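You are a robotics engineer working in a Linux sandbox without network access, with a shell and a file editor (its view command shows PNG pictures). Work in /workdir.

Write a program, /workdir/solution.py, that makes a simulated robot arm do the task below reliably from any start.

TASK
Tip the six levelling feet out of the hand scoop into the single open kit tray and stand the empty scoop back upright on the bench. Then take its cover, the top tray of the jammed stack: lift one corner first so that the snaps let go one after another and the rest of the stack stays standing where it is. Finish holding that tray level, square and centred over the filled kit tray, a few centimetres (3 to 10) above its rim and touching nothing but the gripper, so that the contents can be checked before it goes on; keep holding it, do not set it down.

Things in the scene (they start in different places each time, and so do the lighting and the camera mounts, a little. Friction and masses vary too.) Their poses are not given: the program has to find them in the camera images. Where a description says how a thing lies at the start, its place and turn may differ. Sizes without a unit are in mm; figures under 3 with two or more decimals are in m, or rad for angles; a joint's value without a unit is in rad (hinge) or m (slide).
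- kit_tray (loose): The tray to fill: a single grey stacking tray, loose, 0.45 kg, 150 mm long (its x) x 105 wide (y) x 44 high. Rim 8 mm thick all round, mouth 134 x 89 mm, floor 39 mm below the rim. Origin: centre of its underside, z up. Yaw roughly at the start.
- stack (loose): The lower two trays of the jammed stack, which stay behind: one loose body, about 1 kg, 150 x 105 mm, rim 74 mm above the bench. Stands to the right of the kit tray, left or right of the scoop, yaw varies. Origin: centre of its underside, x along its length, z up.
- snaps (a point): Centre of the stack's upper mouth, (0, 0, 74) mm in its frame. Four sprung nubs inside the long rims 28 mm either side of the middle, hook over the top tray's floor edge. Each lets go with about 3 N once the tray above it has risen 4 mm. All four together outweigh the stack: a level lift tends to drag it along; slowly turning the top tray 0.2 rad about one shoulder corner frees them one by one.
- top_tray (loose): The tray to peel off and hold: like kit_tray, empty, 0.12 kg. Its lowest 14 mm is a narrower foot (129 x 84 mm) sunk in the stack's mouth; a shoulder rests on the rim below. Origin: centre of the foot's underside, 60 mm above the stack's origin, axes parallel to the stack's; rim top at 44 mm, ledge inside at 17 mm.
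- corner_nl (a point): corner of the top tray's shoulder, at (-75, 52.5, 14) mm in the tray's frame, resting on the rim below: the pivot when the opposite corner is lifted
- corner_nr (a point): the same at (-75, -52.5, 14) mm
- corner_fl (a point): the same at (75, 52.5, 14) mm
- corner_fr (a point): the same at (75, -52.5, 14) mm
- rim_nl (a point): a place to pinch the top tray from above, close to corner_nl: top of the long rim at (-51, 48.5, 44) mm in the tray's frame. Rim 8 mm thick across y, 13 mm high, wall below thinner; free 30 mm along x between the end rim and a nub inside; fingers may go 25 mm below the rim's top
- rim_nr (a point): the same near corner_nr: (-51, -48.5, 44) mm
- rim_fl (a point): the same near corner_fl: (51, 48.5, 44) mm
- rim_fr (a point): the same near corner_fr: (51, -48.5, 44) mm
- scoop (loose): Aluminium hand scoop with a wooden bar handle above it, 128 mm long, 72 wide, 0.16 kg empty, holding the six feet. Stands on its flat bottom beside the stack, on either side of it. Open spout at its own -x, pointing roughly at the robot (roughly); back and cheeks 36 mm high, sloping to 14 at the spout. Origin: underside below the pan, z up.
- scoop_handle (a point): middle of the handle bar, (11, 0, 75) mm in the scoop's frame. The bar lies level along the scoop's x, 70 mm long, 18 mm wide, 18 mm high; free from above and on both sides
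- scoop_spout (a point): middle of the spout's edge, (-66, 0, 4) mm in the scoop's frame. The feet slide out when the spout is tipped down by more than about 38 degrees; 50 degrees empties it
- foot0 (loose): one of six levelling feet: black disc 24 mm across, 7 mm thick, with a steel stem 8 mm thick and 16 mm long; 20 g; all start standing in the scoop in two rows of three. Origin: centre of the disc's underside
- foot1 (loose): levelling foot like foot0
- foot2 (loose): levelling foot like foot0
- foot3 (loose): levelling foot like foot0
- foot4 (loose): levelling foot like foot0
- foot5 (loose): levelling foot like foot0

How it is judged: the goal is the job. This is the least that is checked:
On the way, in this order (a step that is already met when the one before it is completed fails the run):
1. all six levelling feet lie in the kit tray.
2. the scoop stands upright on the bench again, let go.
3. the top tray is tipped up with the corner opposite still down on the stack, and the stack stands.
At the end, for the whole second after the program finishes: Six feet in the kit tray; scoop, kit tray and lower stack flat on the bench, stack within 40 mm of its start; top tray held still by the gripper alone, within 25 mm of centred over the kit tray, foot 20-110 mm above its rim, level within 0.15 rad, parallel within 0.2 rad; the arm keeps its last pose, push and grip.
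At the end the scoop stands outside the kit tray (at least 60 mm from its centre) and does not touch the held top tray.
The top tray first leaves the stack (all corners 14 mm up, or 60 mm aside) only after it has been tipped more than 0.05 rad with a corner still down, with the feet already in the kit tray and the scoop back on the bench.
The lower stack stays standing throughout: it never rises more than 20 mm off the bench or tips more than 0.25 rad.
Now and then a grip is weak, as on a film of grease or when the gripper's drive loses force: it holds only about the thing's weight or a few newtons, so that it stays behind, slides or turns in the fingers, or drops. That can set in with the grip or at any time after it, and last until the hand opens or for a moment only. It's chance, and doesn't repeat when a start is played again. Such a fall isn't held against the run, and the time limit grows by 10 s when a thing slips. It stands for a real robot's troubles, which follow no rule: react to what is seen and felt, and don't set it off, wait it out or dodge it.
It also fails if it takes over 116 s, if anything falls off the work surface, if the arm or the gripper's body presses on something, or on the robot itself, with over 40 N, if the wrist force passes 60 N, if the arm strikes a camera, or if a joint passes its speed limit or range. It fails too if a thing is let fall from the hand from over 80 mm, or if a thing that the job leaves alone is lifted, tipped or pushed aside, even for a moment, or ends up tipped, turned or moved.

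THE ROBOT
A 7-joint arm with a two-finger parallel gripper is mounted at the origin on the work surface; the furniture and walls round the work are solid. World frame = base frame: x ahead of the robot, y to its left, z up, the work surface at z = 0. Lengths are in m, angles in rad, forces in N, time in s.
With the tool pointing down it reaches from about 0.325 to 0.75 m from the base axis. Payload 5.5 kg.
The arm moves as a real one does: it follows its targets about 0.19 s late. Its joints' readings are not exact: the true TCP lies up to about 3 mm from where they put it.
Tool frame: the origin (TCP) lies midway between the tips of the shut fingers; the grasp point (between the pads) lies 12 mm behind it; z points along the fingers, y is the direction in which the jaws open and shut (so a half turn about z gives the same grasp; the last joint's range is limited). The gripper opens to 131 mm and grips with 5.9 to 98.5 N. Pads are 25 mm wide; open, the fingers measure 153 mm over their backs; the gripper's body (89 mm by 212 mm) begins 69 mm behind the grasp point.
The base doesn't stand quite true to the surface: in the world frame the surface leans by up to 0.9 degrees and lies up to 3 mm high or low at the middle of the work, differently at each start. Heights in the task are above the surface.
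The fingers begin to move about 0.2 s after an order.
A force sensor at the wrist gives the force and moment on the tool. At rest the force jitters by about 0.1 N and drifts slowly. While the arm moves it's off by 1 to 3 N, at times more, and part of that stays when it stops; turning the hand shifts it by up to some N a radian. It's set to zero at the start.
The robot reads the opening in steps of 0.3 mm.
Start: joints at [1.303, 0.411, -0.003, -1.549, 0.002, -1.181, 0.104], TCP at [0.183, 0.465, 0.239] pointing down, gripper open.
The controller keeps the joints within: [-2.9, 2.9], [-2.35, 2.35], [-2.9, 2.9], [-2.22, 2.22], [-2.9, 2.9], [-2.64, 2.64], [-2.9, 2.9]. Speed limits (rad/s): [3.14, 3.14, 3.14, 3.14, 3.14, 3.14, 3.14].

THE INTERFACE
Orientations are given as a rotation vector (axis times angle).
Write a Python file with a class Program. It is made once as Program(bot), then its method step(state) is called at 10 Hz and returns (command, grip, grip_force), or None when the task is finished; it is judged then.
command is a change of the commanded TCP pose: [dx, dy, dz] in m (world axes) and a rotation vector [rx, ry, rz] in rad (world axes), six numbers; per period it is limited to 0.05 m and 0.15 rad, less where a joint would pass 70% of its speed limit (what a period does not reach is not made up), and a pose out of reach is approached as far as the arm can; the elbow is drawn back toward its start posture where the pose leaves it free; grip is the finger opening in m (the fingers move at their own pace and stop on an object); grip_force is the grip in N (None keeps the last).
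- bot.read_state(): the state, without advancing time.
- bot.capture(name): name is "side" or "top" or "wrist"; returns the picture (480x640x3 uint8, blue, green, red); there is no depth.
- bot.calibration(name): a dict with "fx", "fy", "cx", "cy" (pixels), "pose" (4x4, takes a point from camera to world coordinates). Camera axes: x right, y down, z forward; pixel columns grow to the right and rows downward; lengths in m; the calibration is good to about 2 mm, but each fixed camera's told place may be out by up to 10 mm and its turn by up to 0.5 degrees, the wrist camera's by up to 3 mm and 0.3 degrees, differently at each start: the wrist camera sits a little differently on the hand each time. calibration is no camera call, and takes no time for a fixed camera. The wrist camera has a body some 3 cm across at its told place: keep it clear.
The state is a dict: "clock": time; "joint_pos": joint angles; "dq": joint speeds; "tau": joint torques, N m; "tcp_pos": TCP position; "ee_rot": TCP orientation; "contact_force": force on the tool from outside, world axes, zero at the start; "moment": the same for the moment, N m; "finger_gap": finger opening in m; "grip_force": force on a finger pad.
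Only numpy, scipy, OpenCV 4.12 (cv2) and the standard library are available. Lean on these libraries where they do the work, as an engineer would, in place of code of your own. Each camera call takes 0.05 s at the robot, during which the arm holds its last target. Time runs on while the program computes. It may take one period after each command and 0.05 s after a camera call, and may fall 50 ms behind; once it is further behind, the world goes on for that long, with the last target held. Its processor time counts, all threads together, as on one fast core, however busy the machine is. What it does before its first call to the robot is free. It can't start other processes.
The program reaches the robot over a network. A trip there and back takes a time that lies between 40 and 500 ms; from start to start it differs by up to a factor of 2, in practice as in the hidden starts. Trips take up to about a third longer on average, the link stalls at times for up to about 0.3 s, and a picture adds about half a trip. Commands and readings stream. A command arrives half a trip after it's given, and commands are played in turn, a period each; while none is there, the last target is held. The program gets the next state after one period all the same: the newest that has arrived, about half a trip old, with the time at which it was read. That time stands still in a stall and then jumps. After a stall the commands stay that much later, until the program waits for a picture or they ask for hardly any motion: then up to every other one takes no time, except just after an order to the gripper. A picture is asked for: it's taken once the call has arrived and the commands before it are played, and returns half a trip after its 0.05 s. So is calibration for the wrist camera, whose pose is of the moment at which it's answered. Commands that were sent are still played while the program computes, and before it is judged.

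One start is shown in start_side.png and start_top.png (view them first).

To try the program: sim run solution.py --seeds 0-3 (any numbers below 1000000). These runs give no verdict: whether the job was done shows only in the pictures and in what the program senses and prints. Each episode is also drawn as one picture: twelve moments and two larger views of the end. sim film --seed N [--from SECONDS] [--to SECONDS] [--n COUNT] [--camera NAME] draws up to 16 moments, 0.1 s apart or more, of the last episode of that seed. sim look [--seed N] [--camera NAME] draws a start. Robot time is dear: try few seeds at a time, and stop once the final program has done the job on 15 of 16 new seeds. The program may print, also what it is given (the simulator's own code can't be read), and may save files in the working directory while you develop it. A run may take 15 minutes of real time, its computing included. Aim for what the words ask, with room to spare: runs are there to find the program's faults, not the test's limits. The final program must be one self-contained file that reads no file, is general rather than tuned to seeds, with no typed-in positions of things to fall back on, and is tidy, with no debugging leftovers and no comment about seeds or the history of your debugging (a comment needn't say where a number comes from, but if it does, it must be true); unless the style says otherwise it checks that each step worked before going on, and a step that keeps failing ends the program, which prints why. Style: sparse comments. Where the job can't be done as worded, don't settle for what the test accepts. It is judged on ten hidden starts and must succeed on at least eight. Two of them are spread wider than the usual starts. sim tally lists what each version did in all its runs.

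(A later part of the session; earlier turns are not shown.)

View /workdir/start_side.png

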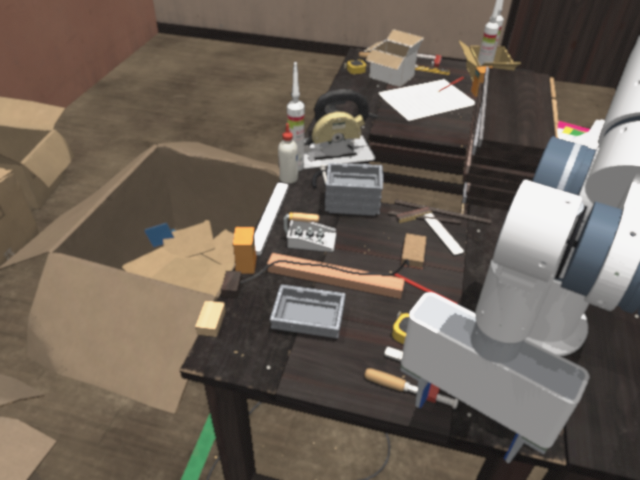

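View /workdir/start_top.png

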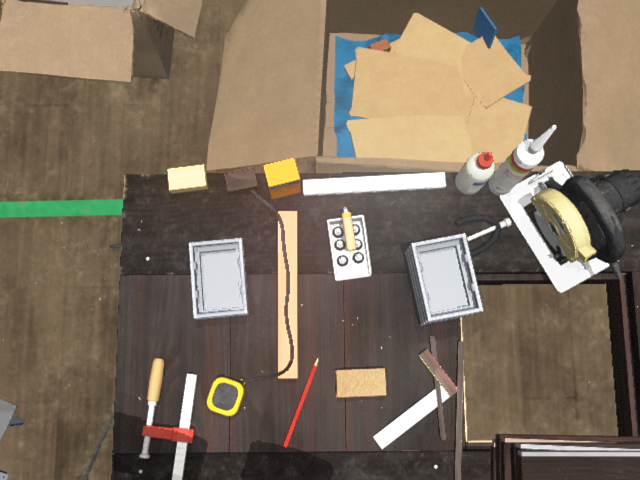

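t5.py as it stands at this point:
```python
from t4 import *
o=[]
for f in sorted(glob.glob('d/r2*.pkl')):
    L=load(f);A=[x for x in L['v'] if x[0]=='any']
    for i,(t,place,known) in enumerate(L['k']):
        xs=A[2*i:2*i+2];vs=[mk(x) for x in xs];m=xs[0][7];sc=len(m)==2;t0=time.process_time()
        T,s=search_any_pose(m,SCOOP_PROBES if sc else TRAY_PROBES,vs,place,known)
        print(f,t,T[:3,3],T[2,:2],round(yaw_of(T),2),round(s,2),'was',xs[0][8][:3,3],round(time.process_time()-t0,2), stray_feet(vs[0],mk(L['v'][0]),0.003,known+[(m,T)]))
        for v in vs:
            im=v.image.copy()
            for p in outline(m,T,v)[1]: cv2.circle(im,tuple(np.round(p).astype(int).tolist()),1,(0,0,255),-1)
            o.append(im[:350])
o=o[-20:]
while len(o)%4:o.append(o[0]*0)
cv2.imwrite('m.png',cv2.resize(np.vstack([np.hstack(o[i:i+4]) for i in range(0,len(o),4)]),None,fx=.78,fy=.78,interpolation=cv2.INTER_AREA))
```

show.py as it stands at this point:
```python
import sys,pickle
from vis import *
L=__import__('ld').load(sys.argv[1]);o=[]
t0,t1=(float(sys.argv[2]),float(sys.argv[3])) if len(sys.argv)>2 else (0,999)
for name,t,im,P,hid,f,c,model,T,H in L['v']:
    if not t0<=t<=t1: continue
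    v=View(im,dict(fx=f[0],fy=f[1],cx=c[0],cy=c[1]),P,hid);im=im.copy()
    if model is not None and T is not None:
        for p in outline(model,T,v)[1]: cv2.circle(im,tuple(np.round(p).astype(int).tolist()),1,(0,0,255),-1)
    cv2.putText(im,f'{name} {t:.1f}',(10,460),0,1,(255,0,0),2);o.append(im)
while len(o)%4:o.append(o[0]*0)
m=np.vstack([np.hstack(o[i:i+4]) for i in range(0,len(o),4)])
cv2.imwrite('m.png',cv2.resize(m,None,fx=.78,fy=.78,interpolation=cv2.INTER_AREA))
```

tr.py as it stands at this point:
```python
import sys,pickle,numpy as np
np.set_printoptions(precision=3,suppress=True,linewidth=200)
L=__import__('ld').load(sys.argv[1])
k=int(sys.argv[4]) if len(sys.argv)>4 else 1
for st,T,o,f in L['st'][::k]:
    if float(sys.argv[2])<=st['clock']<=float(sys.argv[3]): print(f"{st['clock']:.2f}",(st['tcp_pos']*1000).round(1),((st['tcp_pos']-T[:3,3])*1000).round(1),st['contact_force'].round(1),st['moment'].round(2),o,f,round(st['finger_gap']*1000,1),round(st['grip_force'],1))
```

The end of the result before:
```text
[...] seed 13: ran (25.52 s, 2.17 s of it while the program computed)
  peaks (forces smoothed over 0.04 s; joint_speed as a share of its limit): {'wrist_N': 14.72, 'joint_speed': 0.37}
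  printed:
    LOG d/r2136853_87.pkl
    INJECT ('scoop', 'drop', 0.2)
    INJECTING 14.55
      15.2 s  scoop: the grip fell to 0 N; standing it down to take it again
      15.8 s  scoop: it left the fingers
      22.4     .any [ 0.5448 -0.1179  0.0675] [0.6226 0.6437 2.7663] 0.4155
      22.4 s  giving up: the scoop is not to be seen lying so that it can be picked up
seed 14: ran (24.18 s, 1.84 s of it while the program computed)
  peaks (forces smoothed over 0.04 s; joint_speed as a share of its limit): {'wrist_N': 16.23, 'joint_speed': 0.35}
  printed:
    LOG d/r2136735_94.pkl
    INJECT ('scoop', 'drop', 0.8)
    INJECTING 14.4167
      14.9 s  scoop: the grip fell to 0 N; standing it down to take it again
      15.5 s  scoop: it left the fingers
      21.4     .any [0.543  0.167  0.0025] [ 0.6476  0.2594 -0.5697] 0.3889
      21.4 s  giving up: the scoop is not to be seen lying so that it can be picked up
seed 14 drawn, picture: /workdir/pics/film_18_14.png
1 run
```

```bash
cd /workdir; sleep 60; ps aux | grep -c "sim"; for i in 1 2 3 4 5 6; do echo == $i; cat o$i.txt; done; python3 t5.py
```

View /workdir/m.png

```text
4
== 1
== 2
seed 12: ran (56.28 s, 0.73 s of it while the program computed)
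  peaks (forces smoothed over 0.04 s; joint_speed as a share of its limit): {'wrist_N': 14.21, 'joint_speed': 0.35}
  printed:
    LOG d/r2136774_76.pkl
    INJECT ('pour', 'weak', 0.3)
    INJECTING 17.575
      18.0 s  scoop: the grip fell to 6 N; standing it down to take it again
      31.9 s  scoop empty and upright, 6 feet told apart in the kit tray, 0 beside it
      54.9 s  holding the cover 60 mm over the kit tray, 0 mm off centre, 0.00 rad off level
seed 12 drawn, picture: /workdir/pics/film_15_12.png
1 run
== 3
seed 13: ran (25.52 s, 2.17 s of it while the program computed)
  peaks (forces smoothed over 0.04 s; joint_speed as a share of its limit): {'wrist_N': 14.72, 'joint_speed': 0.37}
  printed:
    LOG d/r2136853_87.pkl
    INJECT ('scoop', 'drop', 0.2)
    INJECTING 14.55
      15.2 s  scoop: the grip fell to 0 N; standing it down to take it again
      15.8 s  scoop: it left the fingers
      22.4     .any [ 0.5448 -0.1179  0.0675] [0.6226 0.6437 2.7663] 0.4155
      22.4 s  giving up: the scoop is not to be seen lying so that it can be picked up
seed 13 drawn, picture: /workdir/pics/film_17_13.png
1 run
== 4
seed 14: ran (24.18 s, 1.84 s of it while the program computed)
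  peaks (forces smoothed over 0.04 s; joint_speed as a share of its limit): {'wrist_N': 16.23, 'joint_speed': 0.35}
  printed:
    LOG d/r2136735_94.pkl
    INJECT ('scoop', 'drop', 0.8)
    INJECTING 14.4167
      14.9 s  scoop: the grip fell to 0 N; standing it down to take it again
      15.5 s  scoop: it left the fingers
      21.4     .any [0.543  0.167  0.0025] [ 0.6476  0.2594 -0.5697] 0.3889
      21.4 s  giving up: the scoop is not to be seen lying so that it can be picked up
seed 14 drawn, picture: /workdir/pics/film_18_14.png
1 run
== 5
== 6
d/r2067590_23.pkl 20.3167 [ 0.5324 -0.0639  0.0184] [-0.281   0.0134] -1.54 0.85 was [ 0.5324 -0.0639  0.0184] 2.53 []
d/r2083101_42.pkl 60.5583 [0.4606 0.0651 0.0193] [-0.136   0.2276] 2.66 0.93 was [0.4604 0.0648 0.0194] 1.62 []
d/r2097843_61.pkl 28.7667 [0.5001 0.2607 0.038 ] [0.2104 0.1284] 1.6 0.71 was [0.5108 0.2623 0.029 ] 3.32 [array([0.496 , 0.3338, 0.013 ])]
d/r2105160_83.pkl 10.3917 [ 0.5033 -0.1138  0.0032] [-0.0092  0.0035] -0.44 0.87 was [ 0.5033 -0.1138  0.0032] 2.9 []
d/r2105160_83.pkl 66.9083 [ 0.5439 -0.2659  0.0678] [0.008  0.1355] -2.95 1.0 was [ 0.5439 -0.2659  0.0678] 1.85 []
d/r2136735_94.pkl 21.3833 [0.543  0.167  0.0025] [-0.3981  0.4945] -0.47 0.39 was [0.543  0.167  0.0025] 2.88 [array([0.4724, 0.1886, 0.013 ]), array([0.4615, 0.131 , 0.013 ]), array([0.4371, 0.0394, 0.013 ])]
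d/r2136779_79.pkl 27.2667 [0.4721 0.2316 0.0371] [ 0.0677 -0.0118] 1.72 0.86 was [0.4721 0.2316 0.0371] 2.86 [array([0.448 , 0.3198, 0.013 ])]
d/r2136811_6.pkl 57.775 [ 0.4855 -0.0267  0.026 ] [-0.014  -0.5123] -3.08 0.76 was [ 0.4855 -0.0267  0.026 ] 2.02 []
d/r2136811_6.pkl 69.675 [ 0.4858 -0.0275  0.0281] [0.0602 0.4179] 0.04 0.91 was [ 0.4858 -0.0275  0.0281] 2.16 []
d/r2136853_87.pkl 22.375 [ 0.5448 -0.1179  0.0675] [0.3506 0.4651] 2.8 0.42 was [ 0.5448 -0.1179  0.0675] 3.37 []
```

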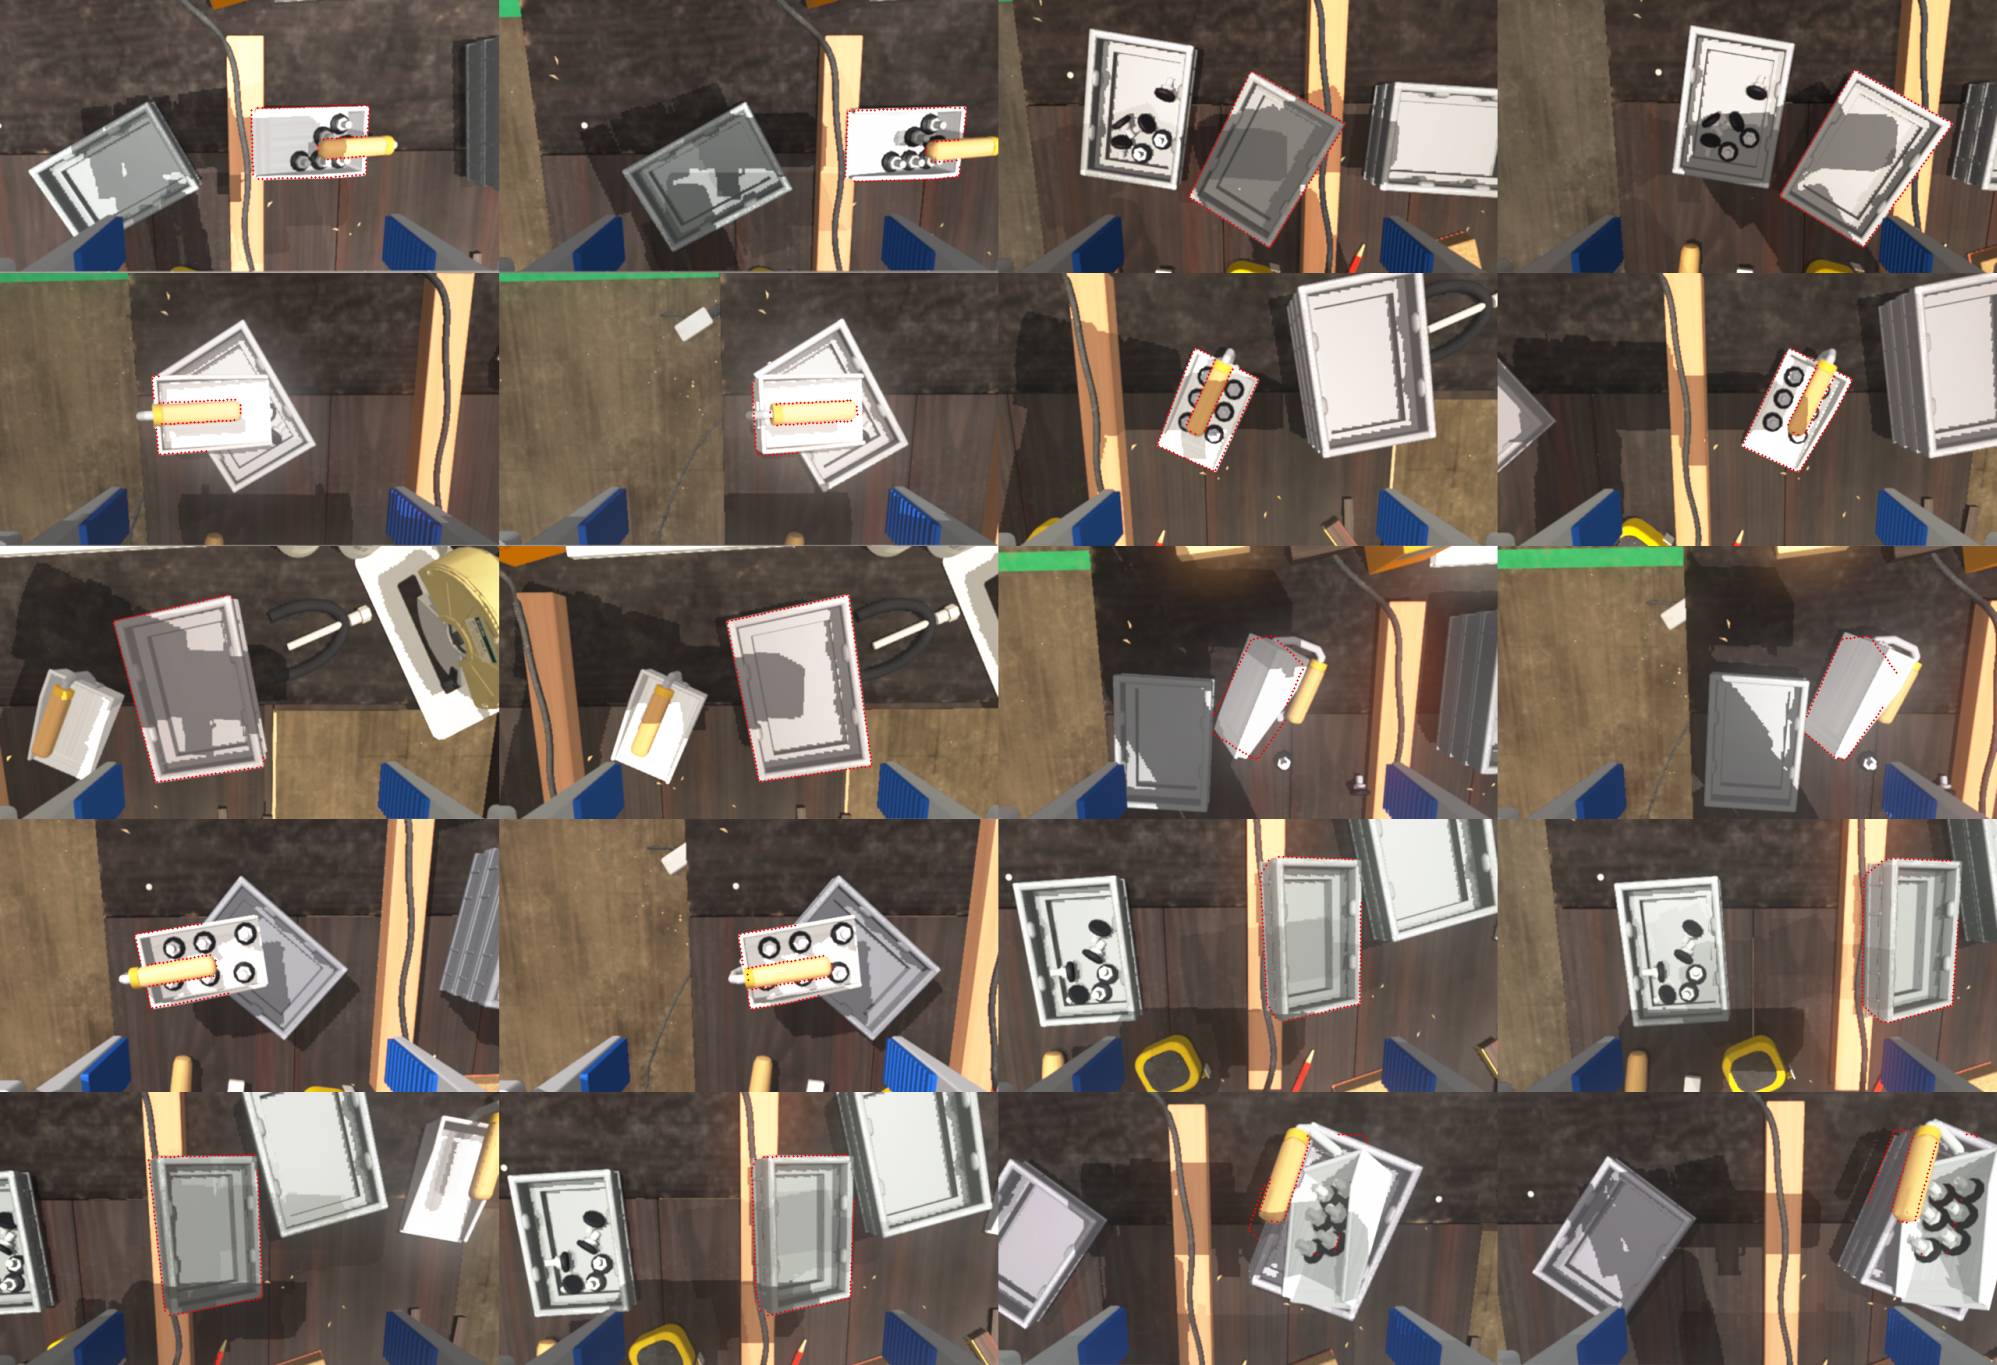

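```bash
cd /workdir; sleep 45; for i in 1 5 6; do echo == $i; cat o$i.txt; done; python3 show.py d/r2136774_76.pkl 10 33; sim film --seed 12 --from 17 --to 21.5 --n 16
```

View /workdir/m.png

```text
== 1
seed 11: ran (78.19 s, 2.17 s of it while the program computed)
  peaks (forces smoothed over 0.04 s; joint_speed as a share of its limit): {'wrist_N': 14.68, 'joint_speed': 0.48}
  printed:
    LOG d/r2136779_79.pkl
    INJECT ('pour', 'drop', 0.3)
    INJECTING 18.65
      19.3 s  scoop: the grip fell to 0 N; standing it down to take it again
      19.9 s  scoop: it left the fingers
      27.3     .any [0.4721 0.2316 0.0371] [ 0.0497 -0.0602  1.7236] 0.8629
      27.3 s  found the scoop at [0.472 0.232 0.037], slanting by 0.07 rad
      36.8     .held [-0.0683  0.0066] 0.7937 -2.7426
      38.7     .held [-0.0673  0.0064] 0.811 -2.7819
      44.6     .held [-0.0727  0.0063] 0.8583 -4.206
      51.4     .held [-0.0708  0.0065] 0.888 -1.4347
      60.1 s  scoop empty and upright, 6 feet told apart in the kit tray, 0 beside it
      76.8 s  holding the cover 60 mm over the kit tray, 1 mm off centre, 0.01 rad off level
seed 11 drawn, picture: /workdir/pics/film_16_11.png
1 run
== 5
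seed 15: ran (88.42 s, 1.88 s of it while the program computed)
  peaks (forces smoothed over 0.04 s; joint_speed as a share of its limit): {'wrist_N': 18.09, 'joint_speed': 0.43}
  printed:
    LOG d/r2136741_2.pkl
    INJECT ('tray', 'drop', 0.93)
      11.7 s  scoop: the grip fell to 19 N; standing it down to take it again
      49.2 s  scoop empty and upright, 5 feet told apart in the kit tray, 1 beside it
    INJECTING 68.3333
      69.0 s  cover: the grip fell to 0 N; laying it on the stack to take it again
      69.7 s  cover: it left the fingers
      77.2     .any [0.5544 0.1223 0.0446] [ 0.0271 -0.0321  1.1542] 0.9342
      77.2 s  found the cover at [0.554 0.122 0.045], slanting by 0.04 rad
      87.0 s  holding the cover 61 mm over the kit tray, 1 mm off centre, 0.00 rad off level
seed 15 drawn, picture: /workdir/pics/film_19_15.png
1 run
== 6
seed 16: ran (80.98 s, 2.77 s of it while the program computed)
  peaks (forces smoothed over 0.04 s; joint_speed as a share of its limit): {'wrist_N': 13.83, 'joint_speed': 0.42}
  printed:
    LOG d/r2136811_6.pkl
    INJECT ('tray', 'drop', 0.25)
      16.7     .held [0.008  0.0032] 0.7034 -2.6783
      22.8     .held [-0.0028  0.0034] 0.8534 -3.0518
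      28.7     .held [0.0058 0.0035] 0.812 -1.2669
      37.0 s  scoop empty and upright, 6 feet told apart in the kit tray, 0 beside it
    INJECTING 51.2083
      51.7 s  cover: the grip fell to 0 N; laying it on the stack to take it again
      52.3 s  cover: it left the fingers
      57.8     .any [ 0.4855 -0.0267  0.026 ] [-0.003   0.8195 -2.9708] 0.7596
      57.8 s  found the cover at [ 0.485 -0.027  0.026], slanting by 0.54 rad
      63.6 s  cover: the grip fell to 4 N
      69.7     .any [ 0.4858 -0.0275  0.0281] [ 0.4331 -0.0499  0.0559] 0.9138
      69.7 s  found the cover at [ 0.486 -0.028  0.028], slanting by 0.44 rad
      79.6 s  holding the cover 60 mm over the kit tray, 0 mm off centre, 0.00 rad off level
seed 16 drawn, picture: /workdir/pics/film_20_16.png
1 run
picture: /workdir/pics/part_1_12.png
```

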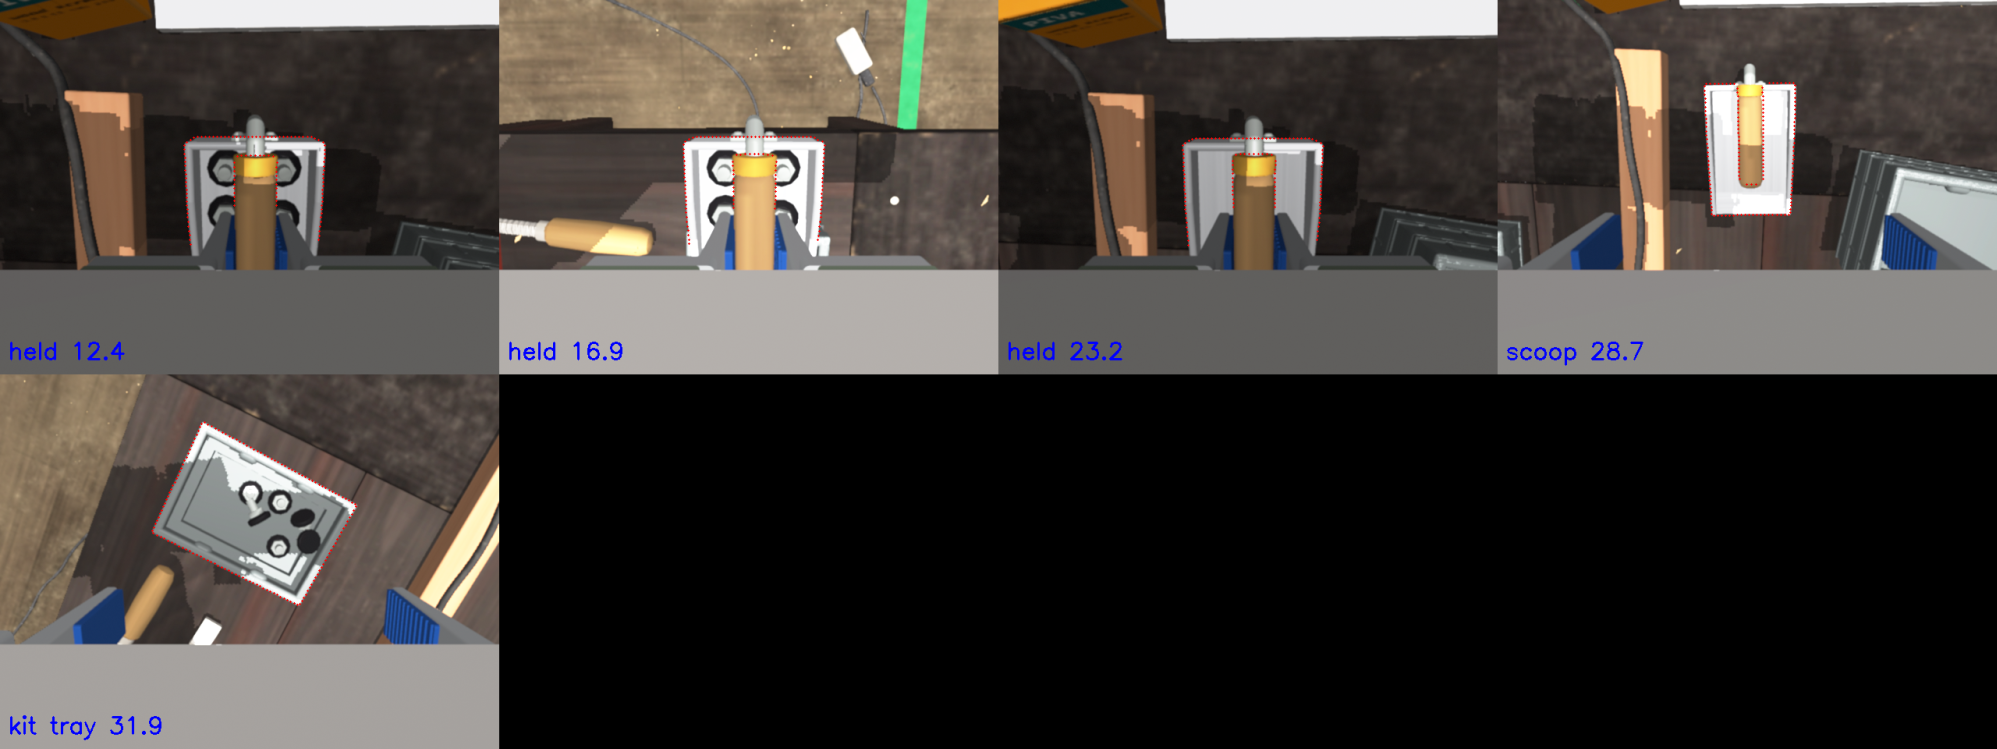

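```bash
cd /workdir; python3 show.py d/r2136741_2.pkl 0 50; python3 tr.py d/r2136741_2.pkl 10 13; python3 tr.py d/r2136811_6.pkl 62 64.5
```

View /workdir/m.png

View /workdir/pics/part_1_12.png

```text
10.05 [ 536.9 -273.3   93.8] [-0.2 -0.3 41.2] [ 2.1 -0.9  1.2] [ 0.01 -0.02 -0.04] 0.045 30.0 45.0 0.0
10.16 [ 536.5 -273.1   88.1] [-0.6 -0.  38.7] [ 0.6 -2.3  0.8] [ 0.01 -0.01 -0.04] 0.045 30.0 45.0 0.0
10.27 [ 536.3 -273.    81.3] [-0.8  0.  33.3] [ 0.5 -1.6  1. ] [ 0.   -0.01 -0.05] 0.045 30.0 45.0 0.0
10.36 [ 536.3 -273.    75.2] [-0.8  0.1 27.2] [ 0.3 -1.2  0.6] [ 0.01 -0.   -0.05] 0.045 30.0 45.0 0.0
10.47 [ 536.2 -272.9   67.4] [-0.9  0.1 19.4] [ 1.1 -1.1  1.2] [ 0.01 -0.01 -0.04] 0.045 30.0 45.0 0.0
10.57 [ 536.1 -272.9   61.6] [-0.9  0.1 13.6] [ 1.3 -0.7  0.7] [ 0.01 -0.01 -0.05] 0.045 30.0 45.0 0.0
10.66 [ 536.1 -272.9   56.6] [-1.   0.2  8.7] [ 0.9 -0.6  0.3] [ 0.01 -0.01 -0.04] 0 30.0 45.0 0.0
10.77 [ 536.1 -272.9   52.2] [-1.   0.2  4.2] [ 1.5 -1.5  0.7] [ 0.02 -0.   -0.04] 0 30.0 45.0 0.0
10.85 [ 536.1 -272.9   50.1] [-1.   0.2  2.1] [ 1.2 -1.1  0.7] [ 0.01 -0.01 -0.04] 0 30.0 45.0 0.0
11.44 [ 536.1 -273.    47.8] [-1.   0.  -0.1] [ 1.2 -0.8  1.5] [ 0.16 -0.04 -0.05] 0 30.0 17.8 30.0
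11.53 [ 536.1 -273.    47.8] [-1.   0.  -0.2] [ 0.7 -0.7  4.1] [ 0.15  0.07 -0.05] 0 30.0 17.8 30.0
11.64 [ 536.1 -273.    47.7] [-1.   0.  -0.3] [ 1.3 -1.8  2.6] [-0.07 -0.05 -0.06] 0 30.0 17.8 21.2
11.72 [ 536.  -273.    47.6] [-1.1  0.1 -3.3] [ 1.8 -1.8  2. ] [-0.1  -0.13 -0.05] 0 30.0 17.8 19.1
11.84 [ 536.  -273.    47.5] [-1.1  0.1 -3.4] [ 1.7 -2.   2.4] [-0.17 -0.12 -0.05] 0 30.0 17.8 19.0
11.93 [ 535.9 -272.9   47.3] [-1.2  0.1 -3.6] [ 1.7 -2.2  2.2] [-0.16 -0.11 -0.05] 0 30.0 17.8 19.0
12.03 [ 535.8 -272.9   47.2] [-1.3  0.2 -3.7] [ 1.3 -2.2  2.4] [-0.17 -0.08 -0.04] 0 30.0 17.8 19.0
13.00 [ 536.3 -272.9   51.1] [ 0.5  0.7 -3. ] [ 1.4 -1.2 -2.2] [ 0.02  0.   -0.05] 0 30.0 17.8 30.0
62.01 [434.  -20.  104.4] [  1.1 -14.8  25.5] [-2.7  1.8  0.1] [-0.56  0.08 -0.04] 0.032 60.0 32.0 0.0
62.12 [432.9 -17.9  97.5] [  0.1 -15.1  22.8] [-2.8  1.6 -0. ] [-0.57  0.09 -0.04] 0.032 60.0 32.0 0.0
62.22 [432.7 -14.8  92. ] [ -0.1 -13.7  20. ] [-2.3  2.4 -0.4] [-0.59  0.1  -0.02] 0.032 60.0 32.0 0.0
62.29 [432.8 -11.2  87.8] [  0.  -10.8  16.9] [-2.8  1.7 -1.1] [-0.56  0.09 -0.04] 0.032 60.0 32.0 0.0
62.38 [432.7  -7.5  82.8] [ 0.  -7.1 12. ] [-2.2  2.  -1.1] [-0.56  0.08 -0.03] 0.032 60.0 32.0 0.0
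62.52 [432.6  -3.1  76.3] [-0.1 -2.7  5.6] [-3.   1.8 -0.4] [-0.57  0.08 -0.03] 0.032 60.0 32.0 0.0
62.61 [432.6  -1.3  73.6] [-0.1 -0.9  2.9] [-2.2  2.5 -0.7] [-0.57  0.08 -0.03] 0.032 60.0 32.0 0.0
62.73 [432.6   0.1  71.5] [-0.2  0.6  0.7] [-2.6  2.2 -0.3] [-0.58  0.09 -0.03] 0 60.0 32.0 0.0
62.83 [432.8   1.3  70.8] [0.1 1.7 0. ] [-2.5  2.6 -0.4] [-0.56  0.08 -0.03] 0 60.0 32.0 0.0
62.91 [432.9   2.   70.6] [ 0.2  2.5 -0.2] [-2.3  2.4 -0.1] [-0.58  0.08 -0.03] 0 60.0 32.0 0.0
63.33 [432.3   1.6  69.6] [-0.4  2.  -1.2] [-2.5  2.  -1. ] [-0.68  0.09 -0.05] 0 60.0 7.6 59.9
63.41 [432.2   1.5  69.5] [-0.5  1.9 -1.3] [-2.6  1.7 -1.1] [-0.73  0.14 -0.09] 0 60.0 7.6 60.0
63.55 [432.1   1.3  69.4] [-0.6  1.7 -1.4] [-2.3  2.2 -0.9] [-0.64  0.08 -0.05] 0 60.0 7.9 4.5
63.63 [432.1   1.3  69.3] [-0.7  1.7 -1.4] [-2.2  2.1 -0.5] [-0.62  0.06 -0.06] 0 60.0 7.9 4.4
63.74 [432.    1.3  69.3] [-0.7  1.7 -1.5] [-2.4  2.3 -1.1] [-0.62  0.05 -0.07] 0.032 60.0 7.9 4.4
63.84 [432.2   1.1  69.7] [-0.5  1.5 -1.1] [-2.6  1.9 -1.2] [-0.66  0.11 -0.06] 0.032 60.0 7.9 4.4
63.93 [432.4   0.9  70. ] [-0.3  1.3 -0.8] [-2.7  2.  -1.1] [-0.68  0.12 -0.06] 0.032 60.0 7.9 4.4
64.29 [432.7   0.9  70.3] [-0.1  1.3 -0.4] [-2.6  2.1 -0.6] [-0.57  0.09 -0.04] 0.032 60.0 31.1 0.0
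64.37 [432.7   0.9  70.3] [-0.1  1.3 -0.4] [-2.8  2.2 -0.5] [-0.57  0.09 -0.04] 0.032 60.0 31.7 0.0
64.48 [432.7   0.9  70.3] [-0.1  1.3 -0.5] [-2.6  2.3 -0.4] [-0.57  0.08 -0.03] 0.032 60.0 32.0 0.0
```

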